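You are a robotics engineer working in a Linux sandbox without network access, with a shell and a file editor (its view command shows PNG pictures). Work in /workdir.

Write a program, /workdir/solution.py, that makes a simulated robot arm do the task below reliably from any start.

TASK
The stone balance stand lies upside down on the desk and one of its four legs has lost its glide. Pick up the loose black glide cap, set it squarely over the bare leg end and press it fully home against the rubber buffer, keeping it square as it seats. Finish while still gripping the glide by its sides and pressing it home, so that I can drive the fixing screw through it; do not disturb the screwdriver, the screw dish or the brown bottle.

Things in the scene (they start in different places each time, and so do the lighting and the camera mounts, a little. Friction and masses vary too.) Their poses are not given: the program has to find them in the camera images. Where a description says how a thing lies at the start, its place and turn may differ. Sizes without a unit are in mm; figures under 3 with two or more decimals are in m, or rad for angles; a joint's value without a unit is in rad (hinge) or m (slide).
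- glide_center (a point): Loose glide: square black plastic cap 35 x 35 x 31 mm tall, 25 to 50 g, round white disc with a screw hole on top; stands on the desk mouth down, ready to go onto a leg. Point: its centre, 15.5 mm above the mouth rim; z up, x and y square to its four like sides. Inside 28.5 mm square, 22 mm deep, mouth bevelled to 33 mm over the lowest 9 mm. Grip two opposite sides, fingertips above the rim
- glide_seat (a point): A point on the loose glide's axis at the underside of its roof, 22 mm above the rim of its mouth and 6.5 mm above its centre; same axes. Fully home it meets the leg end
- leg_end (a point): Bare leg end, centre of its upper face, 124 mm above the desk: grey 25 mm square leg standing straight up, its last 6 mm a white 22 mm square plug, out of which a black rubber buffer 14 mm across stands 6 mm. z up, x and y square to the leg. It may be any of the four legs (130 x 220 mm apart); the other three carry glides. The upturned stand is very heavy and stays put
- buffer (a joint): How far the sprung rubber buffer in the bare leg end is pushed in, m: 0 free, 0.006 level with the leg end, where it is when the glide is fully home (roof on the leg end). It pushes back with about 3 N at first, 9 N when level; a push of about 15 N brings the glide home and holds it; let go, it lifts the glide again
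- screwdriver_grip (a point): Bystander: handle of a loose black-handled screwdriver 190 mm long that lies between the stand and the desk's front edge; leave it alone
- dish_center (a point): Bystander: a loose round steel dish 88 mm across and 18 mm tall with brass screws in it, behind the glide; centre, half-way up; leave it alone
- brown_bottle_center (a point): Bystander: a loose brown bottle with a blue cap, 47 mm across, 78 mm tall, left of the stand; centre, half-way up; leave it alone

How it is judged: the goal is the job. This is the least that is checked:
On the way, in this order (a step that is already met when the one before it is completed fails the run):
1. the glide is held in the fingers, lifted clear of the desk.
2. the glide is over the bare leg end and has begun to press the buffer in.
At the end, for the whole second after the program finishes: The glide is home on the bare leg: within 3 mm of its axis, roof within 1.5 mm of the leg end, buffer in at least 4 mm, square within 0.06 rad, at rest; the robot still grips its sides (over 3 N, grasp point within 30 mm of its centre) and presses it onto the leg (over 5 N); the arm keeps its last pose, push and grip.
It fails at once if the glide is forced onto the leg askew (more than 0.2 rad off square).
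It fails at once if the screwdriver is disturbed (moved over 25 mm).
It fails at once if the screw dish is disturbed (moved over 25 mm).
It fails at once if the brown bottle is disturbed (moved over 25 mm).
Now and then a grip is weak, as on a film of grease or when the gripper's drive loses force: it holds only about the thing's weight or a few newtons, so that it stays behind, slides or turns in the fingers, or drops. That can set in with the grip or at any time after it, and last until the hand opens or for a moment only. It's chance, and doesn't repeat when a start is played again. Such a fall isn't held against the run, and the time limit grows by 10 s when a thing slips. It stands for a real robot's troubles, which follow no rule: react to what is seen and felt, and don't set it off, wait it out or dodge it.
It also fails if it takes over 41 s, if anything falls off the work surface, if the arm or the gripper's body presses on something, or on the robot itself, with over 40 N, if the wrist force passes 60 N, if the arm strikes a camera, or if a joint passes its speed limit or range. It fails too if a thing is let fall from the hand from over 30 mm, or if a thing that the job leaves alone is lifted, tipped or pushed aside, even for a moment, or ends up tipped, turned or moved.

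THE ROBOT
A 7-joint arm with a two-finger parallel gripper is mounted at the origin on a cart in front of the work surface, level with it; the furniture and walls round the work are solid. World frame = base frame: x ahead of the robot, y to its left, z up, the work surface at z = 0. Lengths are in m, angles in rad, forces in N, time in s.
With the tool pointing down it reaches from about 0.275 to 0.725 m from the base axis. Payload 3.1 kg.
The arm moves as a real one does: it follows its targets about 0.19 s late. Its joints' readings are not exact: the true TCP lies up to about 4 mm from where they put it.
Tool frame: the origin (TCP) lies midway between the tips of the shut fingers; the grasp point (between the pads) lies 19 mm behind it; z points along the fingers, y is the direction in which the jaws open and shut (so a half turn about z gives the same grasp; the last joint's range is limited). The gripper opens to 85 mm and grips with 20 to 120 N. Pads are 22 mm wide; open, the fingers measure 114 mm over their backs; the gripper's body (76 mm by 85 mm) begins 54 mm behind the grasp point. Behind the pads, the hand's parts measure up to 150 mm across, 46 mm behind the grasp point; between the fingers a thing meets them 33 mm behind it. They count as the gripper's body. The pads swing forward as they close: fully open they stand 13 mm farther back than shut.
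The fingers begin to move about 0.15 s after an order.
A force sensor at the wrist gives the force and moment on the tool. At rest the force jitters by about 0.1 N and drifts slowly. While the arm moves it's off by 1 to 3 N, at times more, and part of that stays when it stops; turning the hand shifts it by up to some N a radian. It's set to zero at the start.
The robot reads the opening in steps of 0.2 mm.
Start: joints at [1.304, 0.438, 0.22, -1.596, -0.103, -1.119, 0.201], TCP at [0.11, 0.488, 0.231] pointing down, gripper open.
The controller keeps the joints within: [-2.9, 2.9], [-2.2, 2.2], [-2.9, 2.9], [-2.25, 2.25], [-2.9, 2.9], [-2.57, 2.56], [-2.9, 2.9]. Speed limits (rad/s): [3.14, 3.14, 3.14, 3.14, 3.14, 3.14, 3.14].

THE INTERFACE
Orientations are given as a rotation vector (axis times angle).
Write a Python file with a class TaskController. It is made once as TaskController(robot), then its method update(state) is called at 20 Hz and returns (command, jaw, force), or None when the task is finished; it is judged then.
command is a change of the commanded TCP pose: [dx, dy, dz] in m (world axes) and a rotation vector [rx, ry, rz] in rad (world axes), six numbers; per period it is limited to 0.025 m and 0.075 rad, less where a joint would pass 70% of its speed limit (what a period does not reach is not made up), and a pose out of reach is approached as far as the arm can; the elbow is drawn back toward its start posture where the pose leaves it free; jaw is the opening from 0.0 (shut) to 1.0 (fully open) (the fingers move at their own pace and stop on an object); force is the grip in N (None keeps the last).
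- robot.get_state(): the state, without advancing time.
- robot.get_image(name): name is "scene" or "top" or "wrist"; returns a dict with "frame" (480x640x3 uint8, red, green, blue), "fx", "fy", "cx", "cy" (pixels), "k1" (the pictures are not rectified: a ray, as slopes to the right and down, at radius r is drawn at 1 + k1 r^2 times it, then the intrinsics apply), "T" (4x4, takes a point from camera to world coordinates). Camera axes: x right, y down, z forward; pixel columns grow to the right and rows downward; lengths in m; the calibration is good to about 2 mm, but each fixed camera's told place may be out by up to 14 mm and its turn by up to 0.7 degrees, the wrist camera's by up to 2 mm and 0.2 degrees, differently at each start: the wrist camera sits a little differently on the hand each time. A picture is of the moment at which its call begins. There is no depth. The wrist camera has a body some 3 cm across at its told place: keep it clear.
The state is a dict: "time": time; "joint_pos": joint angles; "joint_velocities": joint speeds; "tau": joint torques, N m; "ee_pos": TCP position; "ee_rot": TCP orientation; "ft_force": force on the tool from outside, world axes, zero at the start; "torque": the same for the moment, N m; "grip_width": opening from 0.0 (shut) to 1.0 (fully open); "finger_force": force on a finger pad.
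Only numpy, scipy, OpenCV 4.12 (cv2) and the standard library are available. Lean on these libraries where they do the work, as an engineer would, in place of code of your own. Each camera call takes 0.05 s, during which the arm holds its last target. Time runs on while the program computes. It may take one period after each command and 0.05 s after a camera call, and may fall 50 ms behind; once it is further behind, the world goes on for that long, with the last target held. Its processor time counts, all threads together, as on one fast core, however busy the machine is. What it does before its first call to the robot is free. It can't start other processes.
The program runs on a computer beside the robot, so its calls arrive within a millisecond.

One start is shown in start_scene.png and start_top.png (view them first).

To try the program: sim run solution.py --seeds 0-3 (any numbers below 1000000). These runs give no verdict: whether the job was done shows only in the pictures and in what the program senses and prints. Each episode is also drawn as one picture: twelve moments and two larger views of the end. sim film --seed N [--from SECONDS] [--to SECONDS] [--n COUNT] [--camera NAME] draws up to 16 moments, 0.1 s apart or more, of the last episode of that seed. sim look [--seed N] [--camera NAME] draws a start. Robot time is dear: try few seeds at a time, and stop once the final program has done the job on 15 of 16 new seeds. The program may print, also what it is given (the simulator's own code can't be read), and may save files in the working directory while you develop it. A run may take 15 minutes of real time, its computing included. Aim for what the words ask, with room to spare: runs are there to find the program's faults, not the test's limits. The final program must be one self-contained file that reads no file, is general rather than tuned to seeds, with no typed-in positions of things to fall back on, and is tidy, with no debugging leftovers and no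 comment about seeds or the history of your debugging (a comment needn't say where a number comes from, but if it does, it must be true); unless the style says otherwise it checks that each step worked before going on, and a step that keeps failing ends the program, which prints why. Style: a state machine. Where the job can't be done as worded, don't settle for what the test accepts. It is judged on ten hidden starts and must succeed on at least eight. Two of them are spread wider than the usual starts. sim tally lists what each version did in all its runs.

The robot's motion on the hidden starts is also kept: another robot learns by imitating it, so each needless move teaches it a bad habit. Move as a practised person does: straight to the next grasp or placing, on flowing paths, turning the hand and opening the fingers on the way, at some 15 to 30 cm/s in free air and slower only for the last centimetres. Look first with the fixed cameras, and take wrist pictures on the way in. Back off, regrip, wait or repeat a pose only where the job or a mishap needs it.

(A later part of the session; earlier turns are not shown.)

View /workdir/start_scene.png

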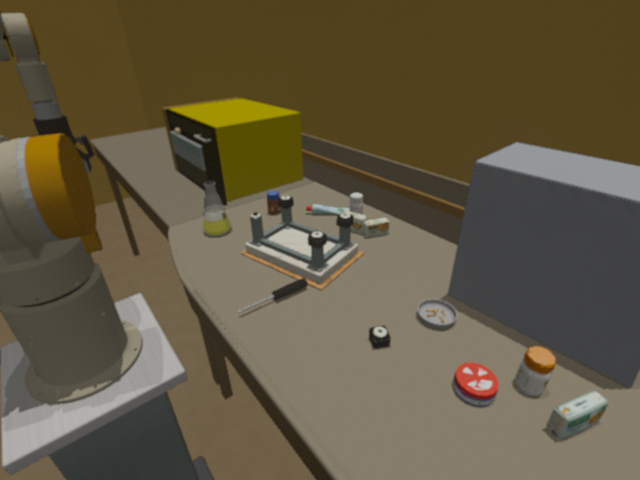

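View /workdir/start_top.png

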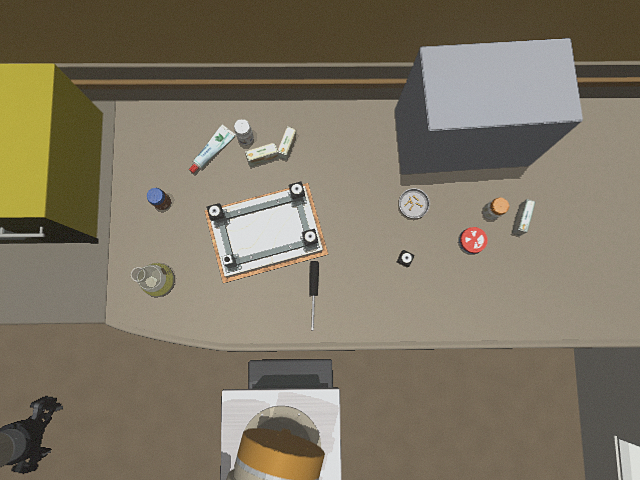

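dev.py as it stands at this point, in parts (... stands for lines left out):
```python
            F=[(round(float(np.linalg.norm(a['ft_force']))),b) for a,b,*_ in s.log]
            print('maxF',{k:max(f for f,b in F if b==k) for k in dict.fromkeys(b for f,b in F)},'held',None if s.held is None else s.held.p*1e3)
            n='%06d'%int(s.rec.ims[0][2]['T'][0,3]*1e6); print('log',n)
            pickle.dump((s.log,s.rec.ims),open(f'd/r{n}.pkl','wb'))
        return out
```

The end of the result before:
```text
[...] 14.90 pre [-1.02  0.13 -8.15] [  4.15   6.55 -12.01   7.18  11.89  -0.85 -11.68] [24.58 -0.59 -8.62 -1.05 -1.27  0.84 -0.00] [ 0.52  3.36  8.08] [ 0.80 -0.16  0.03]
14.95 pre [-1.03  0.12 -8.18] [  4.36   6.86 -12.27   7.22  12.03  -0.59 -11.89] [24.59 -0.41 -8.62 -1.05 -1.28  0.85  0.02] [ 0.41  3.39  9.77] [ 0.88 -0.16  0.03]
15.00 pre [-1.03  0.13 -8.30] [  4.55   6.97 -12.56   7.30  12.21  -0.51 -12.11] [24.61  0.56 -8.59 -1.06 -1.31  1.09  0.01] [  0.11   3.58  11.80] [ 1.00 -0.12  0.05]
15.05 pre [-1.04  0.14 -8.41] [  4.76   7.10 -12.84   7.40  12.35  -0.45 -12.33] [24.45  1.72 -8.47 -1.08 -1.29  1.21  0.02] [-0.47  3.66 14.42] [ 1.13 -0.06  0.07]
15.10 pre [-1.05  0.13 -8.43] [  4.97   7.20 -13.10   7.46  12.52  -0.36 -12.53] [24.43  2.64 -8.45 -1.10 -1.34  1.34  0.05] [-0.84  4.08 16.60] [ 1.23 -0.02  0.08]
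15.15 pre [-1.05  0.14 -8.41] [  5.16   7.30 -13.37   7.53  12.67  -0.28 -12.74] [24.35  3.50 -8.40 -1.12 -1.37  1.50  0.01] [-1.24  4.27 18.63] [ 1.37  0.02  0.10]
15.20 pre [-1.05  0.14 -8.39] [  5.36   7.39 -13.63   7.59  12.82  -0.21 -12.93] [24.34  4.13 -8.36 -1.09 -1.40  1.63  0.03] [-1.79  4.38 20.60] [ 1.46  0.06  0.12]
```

```bash
cd /workdir; cat > t12.py <<'E'
from vis import *
import pickle
log,ims=pickle.load(open('d/h345380.pkl','rb'))
s=find_stand(View(pickle.load(open('d/s0.pkl','rb'))['top'])); s.pose=upright([.4451,-.0405,.1238],-2.973)
V=[View(i) for st,i in ims if 7.3<st['time']<8.9];a,b=V[0],V[-1]
print(s.others)
for name,c,h in (('slab',(-.04,-.16),.025),('rail',(0,-.165),.007),('rail2',(-.13,-.055),.007),('rail3',(0,-.055),.007)):
  best=[]
  for z in np.arange(0,.08,.001):
    ax=np.arange(-h,h,.0005);P=np.stack(np.meshgrid(ax+c[0],ax+c[1],[z-.124]),-1)[:,:,0];P=s.pose.apply(P)
    A,B=[v.sample(v.grey,v.project(P)) for v in (a,b)];best.append((round(float(np.corrcoef(A.ravel(),B.ravel())[0,1]),2),round(float(z),3)))
  print(name,max(best))
log,ims=pickle.load(open('d/r334571.pkl','rb'))
f=[i for s,k,i in ims if k=='wrist'][-1]['frame']
c=cv2.resize((255*(f[80:170,460:570]/255)**.6).astype(np.uint8),None,fx=6,fy=6,interpolation=cv2.INTER_NEAREST);cv2.imwrite('pics/a.png',c[...,::-1])
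log,ims=pickle.load(open('d/r346260.pkl','rb'))
st,k,i=[x for x in ims if x[1]=='wrist' and x[0]['time']>6][0];v=View(i);hand=Pose(st['ee_pos'],turn(st['ee_rot']))
g=v.fit(held_glide_model,hand@Pose(np.array([.0004,0,-.0098]),np.diag([1.,-1,-1])),[.003,.002,.003,.002,.08,.01]).pose
z=np.arange(0,.012,.0005);P=np.stack(np.meshgrid([.0174],np.linspace(-.01,.01,9),z),-1)[:,0]
print(list(zip((z*1e3).round(1).tolist(),v.sample(v.grey,v.project(g.apply(P))).mean(0).round().tolist())))
E
python3 t12.py
```

View /workdir/pics/a.png

```text
[[-0.13 -0.22  0.  ]
 [ 0.   -0.22  0.  ]
 [-0.13  0.    0.  ]]
slab (0.93, 0.032)
rail (0.81, 0.052)
rail2 (0.16, 0.026)
rail3 (0.7, 0.07)
[(0.0, 45.0), (0.5, 45.0), (1.0, 45.0), (1.5, 45.0), (2.0, 45.0), (2.5, 46.0), (3.0, 45.0), (3.5, 45.0), (4.0, 46.0), (4.5, 50.0), (5.0, 62.0), (5.5, 67.0), (6.0, 64.0), (6.5, 55.0), (7.0, 46.0), (7.5, 46.0), (8.0, 46.0), (8.5, 45.0), (9.0, 45.0), (9.5, 46.0), (10.0, 46.0), (10.5, 46.0), (11.0, 47.0), (11.5, 47.0)]
```

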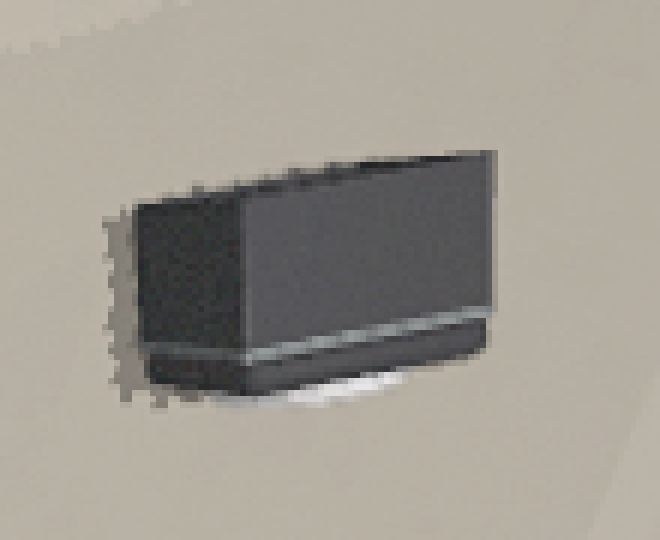

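```bash
cd /workdir; python3 - <<'E'
v=open('vis.py').read(); c=open('ctl.py').read()
v=v.replace("BUFFER_TRAVEL = 0.006\n","BUFFER_TRAVEL, SLAB_HEIGHT = 0.006, 0.033\n")
v=v.replace("DISC_RADIUS, DISC_Z, COUNTERSINK_RADIUS = 0.01415, 0.0134, 0.0052","DISC_RADIUS, DISC_Z, COUNTERSINK_RADIUS, SEAM_Z = 0.01415, 0.0134, 0.0052, 0.0055")
v=v.replace("QUARTER = np.pi / 2\n","QUARTER = np.pi / 2\nFIXED = 1e-4                                # the doubt of a coordinate that a fit is to leave alone\n")
v=v.replace("1e-4, 1e-4, 1e-4, 0.03]","FIXED, FIXED, FIXED, 0.03]")
v=v.replace('''def heading(yaw):
    return np.array([np.cos(yaw), np.sin(yaw), 0.0])
''','''def azimuth(vector):
    return np.arctan2(vector[1], vector[0])
''').replace("return np.arctan2(self.R[1, 0], self.R[0, 0])","return azimuth(self.R[:, 0])")
v=v.replace("yaw = np.arctan2(*(a + side * np.cross(b, UP))[1::-1])","yaw = azimuth(a + side * np.cross(b, UP))")
v=v.replace('''BUFFER = template(0.011, lambda x, y: np.hypot(x, y) > BUFFER_RADIUS)
''','''BUFFER = template(0.011, lambda x, y: np.hypot(x, y) > BUFFER_RADIUS)
DARK_LUMP = template(0.032, lambda x, y: np.interp(np.hypot(x, y), [0.016, 0.024], [0, 1]))
''')
a=v.index("def find_glide(")
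v=v[:a]+'''def clear_of_legs(view, stand, point):
    """Whether a point of the picture is none of the four leg ends."""
    size = 0.03 * view.focal[0] / (view.pose.p[2] - LEG_HEIGHT)
    ends = view.project(stand.pose.apply(stand.ends))
    return np.linalg.norm(ends - view.project(point), axis=1).min() > size


def find_glide(view, stand, centre, half_size, step, floor=0.0):
    """The loose glide, if it stands upright near centre, by its white disc."""
    for score, point in view.find(DISC, np.r_[centre[:2], floor + GLIDE_TOP - GLIDE_RIM], half_size, step, 6):
        if score > 0.7 and clear_of_legs(view, stand, point):
            point = point - GLIDE_TOP * UP
            return upright(point, view.best_yaw(point))
    return None


def fit_resting(view, glide, reaches=(6, 3, 2)):
    """Fit a glide that rests on something level."""
    vertical = abs(glide.R[2])
    return view.fit(glide_model, glide, np.r_[0.005 - 0.003 * vertical, FIXED + 0.2 * vertical], reaches)


def identify_glide(view, stand, spot):
    """The pose of a glide near spot, whichever face it has fallen on, or None."""
    floor = SLAB_HEIGHT if stand.distance(spot) < 0.005 else 0.0
    standing = find_glide(view, stand, spot, 0.08, 0.001, floor)
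    if standing is not None:
        fit = fit_resting(view, standing)
        if fit.support > 0.75:
            return fit.pose
    lumps = view.find(DARK_LUMP, np.r_[spot[:2], floor + GLIDE_HALF], 0.085, 0.002, 3)
    lumps = [point for score, point in lumps if score > 0.5 and clear_of_legs(view, stand, point)]
    if not lumps:
        return None
    on_side, on_top = turn([0, QUARTER, 0]), turn([0, np.pi, 0])
    guesses = [upright(lumps[0], yaw) @ Pose(np.zeros(3), lie)
               for lie, span in ((on_side, 6), (on_top, 3)) for yaw in np.arange(span) * np.pi / 6]
    rough = sorted((fit_resting(view, guess, (8, 4)) for guess in guesses), key=lambda fit: -fit.support)
    fit = max((fit_resting(view, fit.pose) for fit in rough[:3]), key=lambda fit: fit.support)
    if fit.support < 0.75 or not view.sample(view.grey, view.project(fit.pose.p)[None, None])[0, 0] < 110:
        return None
    if fit.pose.R[2, 2] < -0.5:
        return fit.pose

    def disc_end_brightness(pose):
        """On the upper face, the pale seam and the rim of the disc mark the closed end."""
        marks = np.array([[[x, y, z] for y in np.linspace(-0.005, 0.005, 5)]
                          for x, z in ((-GLIDE_HALF, SEAM_Z - 0.0005), (-GLIDE_HALF, SEAM_Z + 0.0005), (-0.013, DISC_Z))])
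        return np.log(view.sample(view.grey, view.project(pose.apply(marks))) + 5).mean()

    end_for_end = fit.pose @ Pose(UP * (GLIDE_RIM + GLIDE_SHOULDER), turn([np.pi, 0, 0]))
    return max(fit.pose, end_for_end, key=disc_end_brightness)


class Desk:
    """What the top camera saw at the start: where the desk is bare."""

    def __init__(self, view, glide):
        self.view, self.glide = view, glide.p
        self.error = np.zeros(3)            # where this camera puts things, less where they are
        colour = np.log(cv2.blur(view.rgb, (3, 3)).astype(np.float32) + 8)
        angle, radius = np.meshgrid(np.arange(24) * np.pi / 12, [0.04, 0.06, 0.09])
        around = glide.p + np.stack([radius * np.cos(angle), radius * np.sin(angle), 0 * angle], -1)
        change = colour - np.median(view.sample(colour, view.project(around)), axis=(0, 1))
        tint, light = abs(change[..., 0] - change[..., 2]), change[..., 1]
        self.things = ((tint > 0.09) | (light < -1.0)).astype(np.float32)       # shadows are neither
        cv2.circle(self.things, view.project(glide.p).round().astype(int).tolist(), 11, 0.0, -1)
        self.large = cv2.morphologyEx(self.things, cv2.MORPH_OPEN, np.ones((45, 45), np.uint8))

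    def taken(self, points, large_only=False):
        """For each point, 1 if something was seen there."""
        pixels = self.view.project(points + self.error)[None]
        return self.view.sample(self.large if large_only else self.things, pixels)[0]

    def newcomers(self, view, stand):
        """Places where a later picture has something like the glide, the likeliest first."""
        patch = np.stack(np.meshgrid(*[np.linspace(-0.015, 0.015, 7)] * 2, [0.0]), -1)[:, :, 0]
        found = []
        for pattern, least in ((DISC, 0.72), (DARK_LUMP, 0.6)):
            for score, point in view.find(pattern, WORK_CENTRE + 0.03 * UP, WORK_HALF, 0.0025, 14):
                now, then = (v.sample(v.grey, v.project(point + patch)) + 10 for v in (view, self.view))
                new = np.percentile(now / then, 20) < 0.62 or np.linalg.norm((point - self.glide)[:2]) < 0.03
                if score > least and new and clear_of_legs(view, stand, point):
                    found.append((score - least, point - self.error))
        return [point for _, point in sorted(found, key=lambda entry: -entry[0])]
'''
v=v.replace("        self.pose, self.others = pose, others\n","        self.pose, self.others = pose, others\n        self.ends = np.vstack([others, np.zeros(3)])\n")
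v=v.replace('''        corners = np.vstack([self.others[:, :2], [0, 0]])
        return np.linalg.norm(local - local.clip(corners.min(0), corners.max(0)))''','''        return np.linalg.norm(local - local.clip(self.ends.min(0)[:2], self.ends.max(0)[:2]))''')
v=v.replace('''        ends = np.vstack([self.others, np.zeros(3)])
        offset = self.pose.inv().apply(points)[:, None] - ends
''','''        offset = self.pose.inv().apply(points)[:, None] - self.ends
''')
v=v.replace('''        return np.linalg.norm(offset, axis=-1).min()
''','''        return np.linalg.norm(offset, axis=-1).min()

    def on_rails(self, points):
        """For each point, whether it is over one of the rails that join the legs."""
        local = self.pose.inv().apply(points)[:, :2] - self.ends.mean(0)[:2]
        return abs((abs(local) - np.array(LEG_SPACING) / 2).max(1)) < 0.01
''')
c=c[:c.index("# ---------------------------------------------------------------- the task")]
c=c.replace("wrap(np.arctan2(gap[1], gap[0]) - np.arctan2(-here[1], -here[0]))","wrap(azimuth(gap) - azimuth(-here))")
c=c.replace("HAND_DOWN = np.diag","MAX_TWIST = 2.4                             # of the hand's x axis from the radial, for the last joint's range\nHAND_DOWN = np.diag")
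c=c.replace('''def steer(''','''def hand_down(point, yaw):
    return upright(point, yaw) @ Pose(np.zeros(3), HAND_DOWN)


def twist_of(hand):
    return wrap(hand.yaw - azimuth(hand.p))


def steer(''')
c=c.replace('''        for _ in range(5):
            gap''','''        yaw = twist_of(goal) - twist_of(self.ref) + azimuth(goal.p) - azimuth(self.ref.p)
        if abs(yaw) > 2.5:                  # a long turn must go the way the last joint allows
            goal = Pose(goal.p, turn(UP * (np.copysign(2.5, yaw) - yaw)) @ goal.R)
        for _ in range(5):
            gap''').replace("self.ref.R.T), 0.7, 2.5, dt)","self.ref.R.T), 0.9, 2.5, dt)")
t='''# ---------------------------------------------------------------- the task

JAW_SPAN, JAW_OPEN = 0.085, 0.055
GRIP_FORCE, WEAK_GRIP = 70.0, 20.0
STOP_FORCE = 13.0                           # more than the buffer can push back with
PUSH_BAND = (16.0, 32.0)
TIP_DEPTH = 0.0075                          # of the fingertips below the glide's centre
CRUISE_Z = 0.207                            # from here the leg end shows past the held glide
OVER_STAND_Z = 0.17
RIGHTING_TILT = 1.1
MAX_TRIES = 4

# Points on the outside of the open hand, in the tool frame: fingers; knuckles, body and camera.
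FINGER_POINTS = np.array([[x, side * y, 0.0] for x in (-0.013, 0, 0.013)
                          for y in (0.034, 0.042, 0.05) for side in (-1, 1)])
BULKY_POINTS = np.array([[0, 0.075, -0.055], [0, -0.075, -0.055], [0.04, 0, -0.073], [-0.04, 0, -0.073],
                         [0.08, -0.012, -0.12], [0.11, -0.012, -0.12]])
GLIDE_CORNERS = np.array(list(itertools.product(*[(-GLIDE_HALF, GLIDE_HALF)] * 2, (GLIDE_RIM, GLIDE_TOP))))


def grasp_of(glide):
    """The hand that grips a resting glide from above, across its y axis."""
    return hand_down(glide.p - TIP_DEPTH * UP, azimuth(glide.R[:, 1]) - QUARTER)


class GiveUp(Exception):
    """The job cannot go on; the message says why."""


class TaskController:
    """survey -> reach -> grip -> carry -> insert -> press; the other states mend mishaps."""

    def __init__(self, robot):
        cv2.setNumThreads(1)
        self.robot = robot
        self.arm = self.stand = self.desk = None
        self.state, self.entered, self.last_picture = self.survey, 0.0, 0.0
        self.tries = Counter()
        self.jaw = JAW_SPAN
        self.force_zero = np.zeros(3)
        self.glide = self.origin = None     # the resting glide, its y axis the one to grip across; where it was taken
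        self.held = self.gripped = None     # the glide in the tool frame: now, and when last sure of the grip
        self.facing = None                  # the glide, when home, in the leg end's frame
        self.glide_seen = self.leg_seen = self.held_missed = 0
        self.on_leg = self.aloft = False
        self.yielded = np.zeros(3)          # how far the hand has given way to the bevel
        self.pushes, self.top_push = deque(maxlen=7), 0.0
        self.rest = self.spot = None        # the hand's pose to set the glide down; where to look for it
        self.wrong_spots = []

    def update(self, state):
        self.time = state["time"]
        self.hand = Pose(np.array(state["ee_pos"]), turn(state["ee_rot"]))
        self.force = np.array(state["ft_force"]) - self.force_zero
        self.width, self.squeeze = state["grip_width"] * JAW_SPAN, state["finger_force"]
        self.arm = self.arm or Arm(self.time, self.hand)
        touching = self.state == self.press or self.state == self.insert and self.height() < 0.01
        if not touching and np.linalg.norm(self.force) < 6:
            self.arm.learn_trim(self.time, self.hand)
        try:
            self.state()
        except GiveUp as reason:
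            self.say(f"stopped: {reason}")
            return None
        if self.state is None:
            return None
        return self.arm.command(self.time), self.jaw / JAW_SPAN, GRIP_FORCE

    # ------------------------------------------------------------ helpers

    def say(self, text):
        print(f"{self.time:5.2f} s  {text}")

    def enter(self, state):
        self.state, self.entered = state, self.time
        self.say(state.__name__)

    def note(self, trouble):
        self.tries[trouble] += 1
        if self.tries[trouble] >= MAX_TRIES:
            raise GiveUp(f"{trouble}, {MAX_TRIES} times")
        self.say(trouble)

    def waited(self, seconds):
        return self.time - self.entered > seconds

    def picture_due(self):
        return self.time - self.last_picture > 0.13

    def picture(self, camera):
        view = View(self.robot.get_image(camera))
        self.time = self.last_picture = self.time + PERIOD
        return view

    def holding(self):
        return abs(self.width - 2 * GLIDE_HALF) < 0.004

    def slid(self):
        """How far the glide has slid (m) and turned (rad) in the fingers."""
        return np.linalg.norm(self.held.p - self.gripped.p), angle_between(self.held, self.gripped)

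    def home(self):
        """The hand's pose with the glide home on the leg; a tilt within the noise is left alone."""
        tilt = rotvec_of(HAND_DOWN @ self.held.R)[1]
        held = Pose(self.held.p, HAND_DOWN @ turn([0, tilt if abs(tilt) > 0.025 else 0, 0]))
        return self.stand.pose @ self.facing @ held.inv()

    def height(self):
        return self.hand.p[2] - self.home().p[2]

    def on_buffer(self):
        """The pose of a glide that sits loose on the leg."""
        return Pose(BUFFER_TRAVEL * UP, np.eye(3)) @ self.stand.pose @ self.facing

    def choose_grasp(self, glide):
        """Turn the glide's frame to the pair of sides that leaves the hand the most room."""
        near = np.linalg.norm(glide.p - self.hand.p) < 0.2

        def cost(pose):
            hand = grasp_of(pose)
            fingers, bulk = hand.apply(FINGER_POINTS), hand.apply(BULKY_POINTS)
            beside_stand = np.array([self.stand.distance(point) > 0.06 for point in bulk])
            blocked = self.stand.on_rails(fingers) if self.stand.distance(pose.p) < 0.005 else self.desk.taken(fingers)
            turning = abs(wrap(hand.yaw - self.hand.yaw) if near else twist_of(hand) - 0.9)
            return (15 * blocked.mean() + 2 * self.desk.taken(bulk, large_only=True) @ beside_stand
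                    + 200 * max(0.0, 0.04 - self.stand.leg_gap(bulk))
                    + turning - 3 * pose.R[:, 2] @ hand.R[:, 0]         # a lying glide's disc toward the camera
                    + 100 * (abs(twist_of(hand)) > MAX_TWIST))

        options = [glide @ upright(np.zeros(3), k * QUARTER) for k in range(4)]
        best = min((pose for pose in options if abs(pose.R[2, 1]) < 0.5), key=cost)
        if self.stand.leg_gap(grasp_of(best).apply(BULKY_POINTS)) < 0.02 or np.linalg.norm(best.p[:2]) > 0.76:
            raise GiveUp("the glide lies where the hand cannot take it")
        return best

    def choose_facing(self):
        """The quarter turn on the leg that is nearest to the hand's, within the last joint's range."""
        def cost(yaw):
            hand = self.stand.pose @ upright(np.zeros(3), yaw)
            return abs(wrap(hand.yaw - self.hand.yaw)) + 100 * (abs(twist_of(hand)) > MAX_TWIST)
        return upright(-GLIDE_SEAT * UP, min(np.arange(4) * QUARTER, key=cost))

    def choose_righting(self):
        """The hand's pose that puts a fallen glide on bare desk, turned to topple one face nearer upright.

        If its disc faces away from the camera it is only turned about, to be gripped the other way.
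        """
        tilt, twists = (RIGHTING_TILT, (-0.3, 0.0, 0.3)) if self.held.R[0, 2] > -0.5 else (0.0, (1.8,))
        room = np.array([[x, y, 0.0] for x in np.arange(-0.15, 0.07, 0.02) for y in np.arange(-0.08, 0.09, 0.02)])
        forearm = np.array([[x, 0.0, 0.0] for x in (0.0, -0.15, -0.3)])

        def cost(place):
            gap = min(self.stand.distance(point) for point in place.apply(forearm))
            return (20 * self.desk.taken(place.apply(room)).mean() + 100 * max(0.0, 0.15 - gap)
                    + np.linalg.norm(place.p - self.hand.p))

        place = min((upright(turn(UP * angle)[:, 0] * radius, angle + twist) for twist in twists
                     for angle in np.arange(-0.9, 0.0, 0.06) for radius in (0.57, 0.6, 0.63)), key=cost)
        hand = place @ Pose(np.zeros(3), turn([0, -tilt, 0]) @ HAND_DOWN)
        return Pose(hand.p - UP * (hand @ self.held).apply(GLIDE_CORNERS)[:, 2].min(), hand.R)

    def descend(self, goal, hover=0.0):
        """Head for a pose in a funnel that narrows toward it, keeping above the stand and the clutter."""
        ref = self.arm.ref
        miss = np.linalg.norm((goal.p - ref.p)[:2]) + 0.03 * angle_between(goal, ref)
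        stand_gap = self.stand.distance(ref.p)
        funnel = goal.p[2] + max(hover, np.interp(miss, [0.003, 0.008, 0.06, 0.25], [0.0, 0.04, 0.09, 0.21]))
        over_stand = min(np.interp(stand_gap, [0.08, 0.12], [OVER_STAND_Z + 0.02, 0.0]),
                         np.interp(miss, [0.004, 0.03], [0.0, 0.2]))
        z = min(max(funnel, over_stand), CRUISE_Z + 0.02)
        if miss > 0.01 and ref.p[2] < min(z - 0.01, OVER_STAND_Z - 0.02 if stand_gap < 0.1 else 0.05):
            goal = Pose(np.r_[ref.p[:2], goal.p[2]], ref.R)             # too low to move across yet
        climb = np.interp(ref.p[2] - goal.p[2], [0.01, 0.05], [0.08, 0.22]) if z < ref.p[2] else 0.22
        self.arm.move(self.time, Pose(np.r_[goal.p[:2], z], goal.R), climb=climb)

    # ------------------------------------------------------------ wrist pictures

    def look_at_glide(self, view):
        guess = self.glide
        if not self.glide_seen:
            found = find_glide(view, self.stand, guess.p, 0.06, 0.001)
            if found is None:
                return
            guess = upright(found.p, guess.yaw + wrap(found.yaw - guess.yaw, QUARTER))
        fit = fit_resting(view, guess)
        if fit.support > 0.7:
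            if not self.glide_seen:
                self.desk.error = (self.desk.glide - fit.pose.p) * [1, 1, 0]
            self.glide, self.glide_seen = fit.pose, self.glide_seen + 1

    def look_at_held(self, view):
        """Follow the glide in the fingers, where it can slide, and turn about the jaw axis."""
        sigma = [0.003, 0.002, 0.003, 0.002, 0.08, 0.01]
        guess = self.hand @ self.held
        fit = view.fit(held_glide_model, guess, sigma)
        for slide, tilt in ((-0.005, 0), (0.005, 0), (0, 0.2), (0, -0.2)):
            if fit.support < 0.8:
                other = view.fit(held_glide_model, guess.nudged(np.array([0, 0, slide, 0, tilt, 0])), sigma, (8, 3))
                fit = max(fit, other, key=lambda entry: entry.support)
        self.held_missed = 0 if fit.support > 0.6 else self.held_missed + 1
        if not self.held_missed:
            self.held = self.hand.inv() @ fit.pose

    def look_at_leg(self, view):
        tool = self.hand.inv()
        eye, rim = tool.apply(view.pose.p), self.held.apply(np.array([GLIDE_HALF + 0.001, 0, GLIDE_RIM]))

        def visible(points):
            """Not behind the held glide or the fingers."""
            ray = tool.apply(points) - eye
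            passes = eye + ray * (rim[2] - eye[2]) / ray[:, 2:]
            return passes[:, 0] > np.interp(abs(passes[:, 1]), [0.035, 0.06], [rim[0], -0.005])

        known = guess = self.stand.pose
        if not (view.shows(guess.p, 50) and visible(guess.p[None])[0]):
            return
        if not self.leg_seen:
            matches = view.find(BUFFER, guess.p + 0.003 * UP, 0.055, 0.001, 4)
            matches = [point - 0.003 * UP for _, point in matches if visible(point[None])[0]]
            if not matches:
                return
            guess = Pose(matches[0], guess.R)
        others = guess.apply(self.stand.others)
        if (view.shows(others, 30) & visible(others)).any():
            sigma = [0.005, 0.005, 0.003, FIXED, FIXED, 0.03]
        else:
            sigma = [0.005, 0.005, FIXED, FIXED, FIXED, 0.005]          # the leg end alone tells its depth poorly
        fit = view.fit(self.stand.model, guess, sigma, visible=visible)
        if fit.support > 0.6:
            point = (fit.pose.p + known.p) / 2 if self.leg_seen else fit.pose.p
            agrees = np.linalg.norm(fit.pose.p - known.p) < 0.004
            self.stand.pose, self.leg_seen = upright(point, fit.pose.yaw), self.leg_seen + 1 if agrees else 1
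        elif self.leg_seen == 1:
            self.leg_seen = 0

    # ------------------------------------------------------------ states of the job

    def survey(self):
        view = self.picture("top")
        self.stand = find_stand(view)
        glide = self.stand and find_glide(view, self.stand, WORK_CENTRE, WORK_HALF, 0.0025)
        if glide is None:
            return self.note("the top camera does not show the stand and the glide")
        self.desk = Desk(view, glide)
        self.glide = self.choose_grasp(glide)
        self.enter(self.reach)

    def reach(self):
        """Sweep over the stand and down round the glide, sighting it on the way in."""
        away = np.linalg.norm((self.glide.p - self.hand.p)[:2])
        if away < 0.16 and self.hand.p[2] > self.glide.p[2] + 0.02 and self.picture_due():
            self.look_at_glide(self.picture("wrist"))
        if away < 0.35:
            self.jaw = JAW_OPEN
        grasp = grasp_of(self.glide)
        self.descend(grasp, hover=0.0 if self.glide_seen >= 2 else 0.07)
        gap = self.hand.p - grasp.p
        if np.linalg.norm(self.force) > 12:
            self.lose("the hand met something on the way to the glide", self.glide.p)
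        elif np.linalg.norm(gap[:2]) < 0.003 and gap[2] < 0.005:
            self.enter(self.grip)
        elif self.waited(8):
            self.lose("the hand did not get to the glide", self.glide.p)

    def grip(self):
        """Close; the hand eases up as the pads arrive, since they swing forward onto the glide."""
        self.jaw = 0.0
        grasp = grasp_of(self.glide)
        self.arm.move(self.time, Pose(grasp.p + 0.003 * UP * self.waited(0.12), grasp.R), climb=0.08)
        if not (self.holding() and self.squeeze > 10 or self.waited(0.8)):
            return
        if not self.holding():
            return self.lose("the fingers missed the glide", self.glide.p)
        self.held = Pose((self.hand.inv() @ self.glide).p * [1, 0, 1], grasp.R.T @ self.glide.R)
        if self.glide.R[2, 2] < 0.5:
            self.rest = self.choose_righting()
            return self.enter(self.set_down)
        self.look_at_held(self.picture("wrist"))
        self.gripped, self.facing = self.held, self.choose_facing()
        if self.on_leg:
            return self.begin_insert()
        if self.origin is None:             # the arm's height error, as seen at the desk, holds at the leg too
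            self.stand.pose.p[2] = LEG_HEIGHT + np.clip(self.glide.p[2] + GLIDE_RIM, -0.005, 0.005)
        self.origin, self.aloft = self.glide, False
        self.enter(self.carry)

    def carry(self):
        """Arch up and over to just above the leg end, watching the glide and then the leg."""
        start = grasp_of(self.origin)
        near_start = np.linalg.norm((self.hand.p - start.p)[:2]) < 0.04
        if not self.holding():
            return self.lose("the glide left the fingers", self.hand.p if near_start or self.over_leg() else None)
        if self.picture_due():
            view = self.picture("wrist")
            self.look_at_held(view)
            if self.hand.p[2] > OVER_STAND_Z:
                self.look_at_leg(view)
        slide, tilt = self.slid()
        weak = self.waited(0.1) and self.squeeze < WEAK_GRIP or slide > 0.003 or tilt > 0.1
        if weak and near_start or self.held_missed > 2 or slide > 0.012 or tilt > 0.35:
            self.note("the grip gave way")
            turned = start.R if tilt < 0.05 else self.origin.R @ self.held.R.T
            self.rest = Pose(self.origin.p - turned @ self.held.p, turned)
            return self.enter(self.set_down)

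        home, ref = self.home(), self.arm.ref
        lifted = ref.p[2] - start.p[2]
        self.aloft = self.aloft or ref.p[2] > OVER_STAND_Z - 0.02
        leash = min(np.interp(lifted, [0.008, 0.04, 0.12], [0.0, 0.03, 0.1]), max(0.0, self.stand.distance(start.p) - 0.06))
        level = home.p[:2] if self.aloft else start.p[:2] + limited((home.p - start.p)[:2], leash)
        miss = np.linalg.norm((home.p - ref.p)[:2]) + 0.03 * angle_between(home, ref)
        if self.leg_seen >= 2:
            z = min(CRUISE_Z + max(0.0, self.held.p[2] + TIP_DEPTH), home.p[2] + np.interp(miss, [0.002, 0.02], [0.03, 0.1]))
        else:                               # higher if the leg stays hidden behind the glide
            z = home.p[2] + CRUISE_Z - LEG_HEIGHT + 0.015 + 0.025 * (miss < 0.002)
        self.arm.move(self.time, Pose(np.r_[level, z], home.R if leash > 0.02 or self.aloft else ref.R))
        lined_up = miss < 0.0012 and np.linalg.norm((home.p - self.hand.p)[:2]) < 0.003
        if self.leg_seen >= 2 and lined_up and ref.p[2] < home.p[2] + 0.05:
            self.begin_insert()
        elif self.waited(9):
            raise GiveUp("the wrist camera does not show the bare leg" if self.leg_seen < 2
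                         else "the hand does not get over the bare leg")

    def over_leg(self):
        return np.linalg.norm((self.hand.p - self.stand.pose.p)[:2]) < 0.02

    def begin_insert(self):
        self.gripped, self.yielded = self.held, np.zeros(3)
        self.enter(self.insert)

    def insert(self):
        """Lower the mouth over the leg end, giving way to the bevel, and push the buffer in."""
        if not self.holding():
            return self.lose("the glide left the fingers", self.hand.p)
        push, sideways = self.force[2], self.force[:2]
        if self.picture_due() and push < 5:
            self.look_at_held(self.picture("wrist"))
        home, ref, height = self.home(), self.arm.ref, self.height()
        if height > 0.027:                  # still in the air
            self.force_zero += 0.4 * self.force
        elif height > 0.006 and np.linalg.norm(sideways) > 3:
            self.yielded[:2] += limited(sideways * 6e-5, 0.0005)

        askew = angle_between(self.hand @ self.held, self.stand.pose @ self.facing) > 0.12
        if height > 0.01 and (askew or push > STOP_FORCE - 1):
            return self.back_off("the glide does not go on square")
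        sinking = self.gripped.p[2] - self.held.p[2] > 0.003 or height < -0.004
        if height < 0.01 and (sinking or askew or self.squeeze < WEAK_GRIP and height < 0.006):
            return self.let_go_on_leg()
        if push > STOP_FORCE:               # take back what the arm has yet to follow
            self.arm.halt_at(Pose(ref.p + 0.001 * UP, ref.R))
            self.pushes.clear()
            self.top_push = PUSH_BAND[0] + 5
            return self.enter(self.press)
        if self.waited(5):
            return self.back_off("the glide met no stop")
        climb = np.interp(ref.p[2] - home.p[2], [0.002, 0.007, 0.028, 0.05], [0.007, 0.035, 0.05, 0.15])
        self.arm.move(self.time, Pose(home.p + self.yielded - 0.012 * UP, home.R), climb=climb)

    def press(self):
        """Rest on the hard stop with the push in its band; finish when feel and sight agree."""
        if not self.holding():
            return self.lose("the glide left the fingers", self.hand.p)
        if self.squeeze < WEAK_GRIP or self.height() < -0.004:
            return self.let_go_on_leg()
        push = self.force[2]
        # The joints stick, so the push is led one way at a time: back at once from each new peak, else gently.
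        rise = 1e-4 * max(0.0, push - self.top_push)
        if self.waited(0.15):
            rise += np.clip(4e-5 * (push - np.clip(push, PUSH_BAND[0] + 3, PUSH_BAND[1] - 4)), -2.5e-4, 1.5e-4)
        self.top_push = max(self.top_push, push)
        self.arm.halt_at(Pose(self.arm.ref.p + rise * UP, self.arm.ref.R))

        self.pushes.append((push, self.hand.p[2]))
        pushes, heights = np.array(self.pushes).T
        steady = len(pushes) == self.pushes.maxlen and np.ptp(heights) < 0.0002 \\
            and -1.0 < pushes[-2:].mean() - pushes[:2].mean() < 1.5
        if steady and PUSH_BAND[0] < pushes.min() and pushes.max() < PUSH_BAND[1]:
            self.look_at_held(self.picture("wrist"))
            skew = angle_between(self.hand @ self.held, self.stand.pose @ self.facing)
            if self.held_missed or skew > 0.045:
                return self.let_go_on_leg()
            if self.height() > 0.004:
                return self.back_off("the glide stopped short of home")
            self.say(f"home: push {push:.1f} N, grip {self.squeeze:.0f} N, {skew:.3f} rad off square, "
                     f"{1e3 * self.height():+.1f} mm from the height seen")
            self.state = None
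        elif self.waited(6):
            raise GiveUp("the push does not settle")

    # ------------------------------------------------------------ states for mishaps

    def back_off(self, trouble):
        self.note(trouble)
        self.arm.halt_at(Pose(self.hand.p + 0.003 * UP, self.arm.ref.R))
        self.leg_seen, self.on_leg = 0, False
        self.enter(self.lift_off)

    def lift_off(self):
        """Lift straight off the leg to look at it afresh."""
        ref = self.arm.ref
        self.arm.move(self.time, Pose(np.r_[ref.p[:2], CRUISE_Z], ref.R), climb=0.15)
        if ref.p[2] > OVER_STAND_Z:
            self.enter(self.carry)

    def let_go_on_leg(self):
        self.note("the grip gave way on the leg")
        self.arm.halt_at(self.hand)
        self.enter(self.regrip)

    def regrip(self):
        """The leg and its buffer carry the glide: open, and take it afresh."""
        self.jaw = JAW_OPEN
        if self.width > 2 * GLIDE_HALF + 0.006:
            self.glide, self.on_leg = self.on_buffer(), True
            grasp = grasp_of(self.glide)
            self.arm.move(self.time, grasp, climb=0.08)
            if np.linalg.norm(self.hand.p - grasp.p) < 0.004 and angle_between(self.hand, grasp) < 0.02:
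                return self.enter(self.grip)
        if self.waited(3):
            raise GiveUp("the hand cannot take the glide afresh")

    def set_down(self):
        """Put the glide down, because the grip is failing or to turn it over."""
        if not self.holding():
            near = np.linalg.norm((self.hand.p - self.rest.p)[:2]) < 0.05
            return self.lose("the glide left the fingers", self.hand.p if near else None)
        self.descend(self.rest)
        gap = self.hand.p - self.rest.p
        landed = gap[2] < 0.003 or gap[2] < 0.02 and self.force[2] > 8
        if np.linalg.norm(gap[:2]) < 0.01 and landed and self.arm.velocity[2] <= 0:
            self.arm.halt_at(Pose(np.r_[self.arm.ref.p[:2], self.hand.p[2]], self.arm.ref.R))
            self.enter(self.release)
        elif np.linalg.norm(self.force) > 20 and self.waited(0.6) or self.waited(9):
            raise GiveUp("the glide cannot be put down")

    def release(self):
        self.jaw = JAW_OPEN
        if self.width > 2 * GLIDE_HALF + 0.01:
            self.glide = self.hand @ self.held
            fit = fit_resting(self.picture("wrist"), upright(self.glide.p, self.glide.yaw))
            if self.glide.R[2, 2] > 0.95 and fit.support > 0.7:
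                self.glide = fit.pose
                return self.enter(self.reach)
            self.spot = self.glide.p
            self.enter(self.inspect)
        elif self.waited(2):
            raise GiveUp("the fingers do not open")

    def lose(self, trouble, spot):
        """Stop going down, and look for the glide: at spot if there is one, else all over the desk."""
        self.note(trouble)
        if self.arm.ref.p[2] < self.hand.p[2]:
            self.arm.halt_at(Pose(self.hand.p + 0.005 * UP, self.arm.ref.R))
        self.jaw, self.spot, self.on_leg = JAW_OPEN, spot, False
        self.wrong_spots = []
        self.enter(self.hunt if spot is None else self.inspect)

    def hunt(self):
        """Find the fallen glide with the top camera, swinging aside if the arm hides it."""
        ref = self.arm.ref
        if self.waited(1.3):
            self.descend(hand_down(turn(UP * 0.9) @ [0.42, 0.0, CRUISE_Z], 0.9))
        else:
            self.arm.move(self.time, Pose(ref.p + 0.1 * self.arm.velocity * [1, 1, 0], ref.R))
        if self.waited(0.9) and self.time - self.last_picture > 0.35:
            view = self.picture("top")
            gripper = view.project(self.hand.p + np.outer([0.0, 0.08, 0.16], UP))
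            for spot in self.desk.newcomers(view, self.stand):
                on_gripper = np.linalg.norm(gripper - view.project(spot + self.desk.error), axis=1).min() < 55
                tried = any(np.linalg.norm((spot - other)[:2]) < 0.03 for other in self.wrong_spots)
                if not on_gripper and not tried and 0.27 < np.linalg.norm(spot[:2]) < 0.78:
                    self.spot = spot
                    return self.enter(self.inspect)
        if self.waited(5):
            raise GiveUp("the glide is nowhere to be seen within reach")

    def inspect(self):
        """Bring the wrist camera over the spot and make out how the glide lies."""
        ref = self.arm.ref
        z = OVER_STAND_Z + 0.02 if self.stand.distance(self.spot) < 0.1 else 0.08
        yaw = azimuth(self.spot) + np.clip(wrap(ref.yaw - azimuth(self.spot)), -MAX_TWIST, MAX_TWIST)
        goal = hand_down(np.r_[limited(self.spot[:2], 0.7), z], yaw)
        self.descend(goal)
        arrived = np.linalg.norm((goal.p - self.hand.p)[:2]) < 0.03 and angle_between(goal, self.hand) < 0.3 \\
            and z - 0.03 < self.hand.p[2] < z + 0.05 and self.width > 0.045
        if not arrived:
            self.entered = max(self.entered, self.time - 0.3) if self.tries is None else self.entered
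        if arrived and self.picture_due():
            view = self.picture("wrist")
            fit = self.facing and self.over_leg() and fit_resting(view, self.on_buffer())
            self.on_leg = bool(fit and fit.support > 0.7)
            glide = fit.pose if self.on_leg else identify_glide(view, self.stand, self.spot)
            if glide is not None:
                self.glide, self.glide_seen = glide if self.on_leg else self.choose_grasp(glide), 1
                self.misses = 0
                return self.enter(self.reach)
            self.misses += 1
        if self.misses >= 4 or self.waited(6):
            self.note("the glide is not where it seemed")
            self.misses = 0
            self.wrong_spots.append(self.spot)
            self.enter(self.hunt)
'''
t=t.replace('''        if not arrived:
            self.entered = max(self.entered, self.time - 0.3) if self.tries is None else self.entered
''','').replace("        self.wrong_spots = []\n\n    def update","        self.wrong_spots, self.misses = [], 0\n\n    def update")
v=v.replace('''def upright(''','''def angle_between(a, b):
    return np.linalg.norm(rotvec_of(a.R @ b.R.T))


def upright(''')
open('solution.py','w').write(v+c+t)
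E
cat > mk.sh <<'E'
cat solution.py dev.py > run.py; cat run.py inj.py > runi.py
E
cat > r.sh <<'E'
sim run $1 --seeds $2 | grep -v -e drawn -e printed | tr '\n' ' ' | sed 's/seed /\nseed /g; s/  */ /g; s/peaks ([^)]*)//g; s/ s / /g'; echo
E
cat > t13.py <<'E'
from solution import *
import pickle,time
np.set_printoptions(precision=3,suppress=True,linewidth=200)
for n in (339093,334571,314720,329244):
    log,ims=pickle.load(open(f'd/r{n}.pkl','rb'))
    T=[View(i) for s,k,i in ims if k=='top'];s=find_stand(T[0]);g=find_glide(T[0],s,WORK_CENTRE,WORK_HALF,.0025);d=Desk(T[0],g)
    t=time.time();c=d.newcomers(T[-1],s);print(n,c,log[-1][0]['ee_pos'],time.time()-t)
    if n==334571:
        t=time.time();w=View([i for s,k,i in ims if k=='wrist'][-1]);print(identify_glide(w,s,c[0]),time.time()-t)
E
python3 t13.py; sh mk.sh; sh r.sh run.py 14,16,20,22
```

```text
339093 [array([ 0.698, -0.25 ,  0.03 ]), array([0.165, 0.258, 0.03 ]), array([0.255, 0.268, 0.03 ])] [0.506 0.05  0.101] 0.5470936298370361
334571 [array([0.345, 0.018, 0.03 ])] [0.481 0.126 0.208] 0.05891752243041992
Pose(p=array([0.343, 0.018, 0.019]), R=array([[ 0.   , -0.912, -0.409],
       [-0.   , -0.409,  0.912],
       [-1.   ,  0.   , -0.   ]])) 0.17222070693969727
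314720 [array([0.493, 0.03 , 0.03 ])] [0.568 0.106 0.196] 0.041936635971069336
329244 [] [0.418 0.062 0.207] 0.05532717704772949

seed 14: ran (15.03 s, 0.88 of it while the program computed) : {'wrist_N': 41.28, 'joint_speed': 0.3} 0.05 reach 5.23 grip 5.63 carry 8.48 insert 9.83 the grip gave way on the leg 9.83 regrip 10.48 grip 10.88 insert 12.13 press 13.73 home: push 23.2 N, grip 76 N, 0.002 rad off square, +0.2 mm from the height seen maxF {'reach': 3, 'grip': 1, 'carry': 15, 'insert': 11, 'regrip': 5, 'press': 42, 'done': 25} held [-0.6544 0.2835 -5.5644] log 314597 
seed 16: ran (11.57 s, 0.87 of it while the program computed) : {'wrist_N': 46.73, 'joint_speed': 0.27} 0.05 reach 5.12 grip 5.52 carry 7.42 insert 8.92 press 10.27 home: push 19.2 N, grip 72 N, 0.017 rad off square, -0.4 mm from the height seen maxF {'reach': 4, 'grip': 1, 'carry': 18, 'insert': 10, 'press': 48, 'done': 20} held [ 1.8077 -0.5967 -8.9445] log 307612 
seed 20: ran (12.79 s, 0.84 of it while the program computed) : {'wrist_N': 43.84, 'joint_speed': 0.36} 0.05 reach 5.54 grip 5.94 carry 8.84 insert 10.19 press 11.49 home: push 21.8 N, grip 73 N, 0.014 rad off square, +0.2 mm from the height seen maxF {'reach': 4, 'grip': 1, 'carry': 17, 'insert': 9, 'press': 44, 'done': 22} held [ 0.3662 -0.0603 -9.705 ] log 346260 
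seed 22: ran (11.51 s, 0.91 of it while the program computed) : {'wrist_N': 45.82, 'joint_speed': 0.27} 0.05 reach 5.36 grip 5.76 carry 7.56 insert 9.01 press 10.21 home: push 22.0 N, grip 72 N, 0.009 rad off square, -0.1 mm from the height seen maxF {'reach': 3, 'grip': 1, 'carry': 17, 'insert': 10, 'press': 48, 'done': 23} held [ 1.2771 0.0121 -9.0935] log 336644 4 run
```

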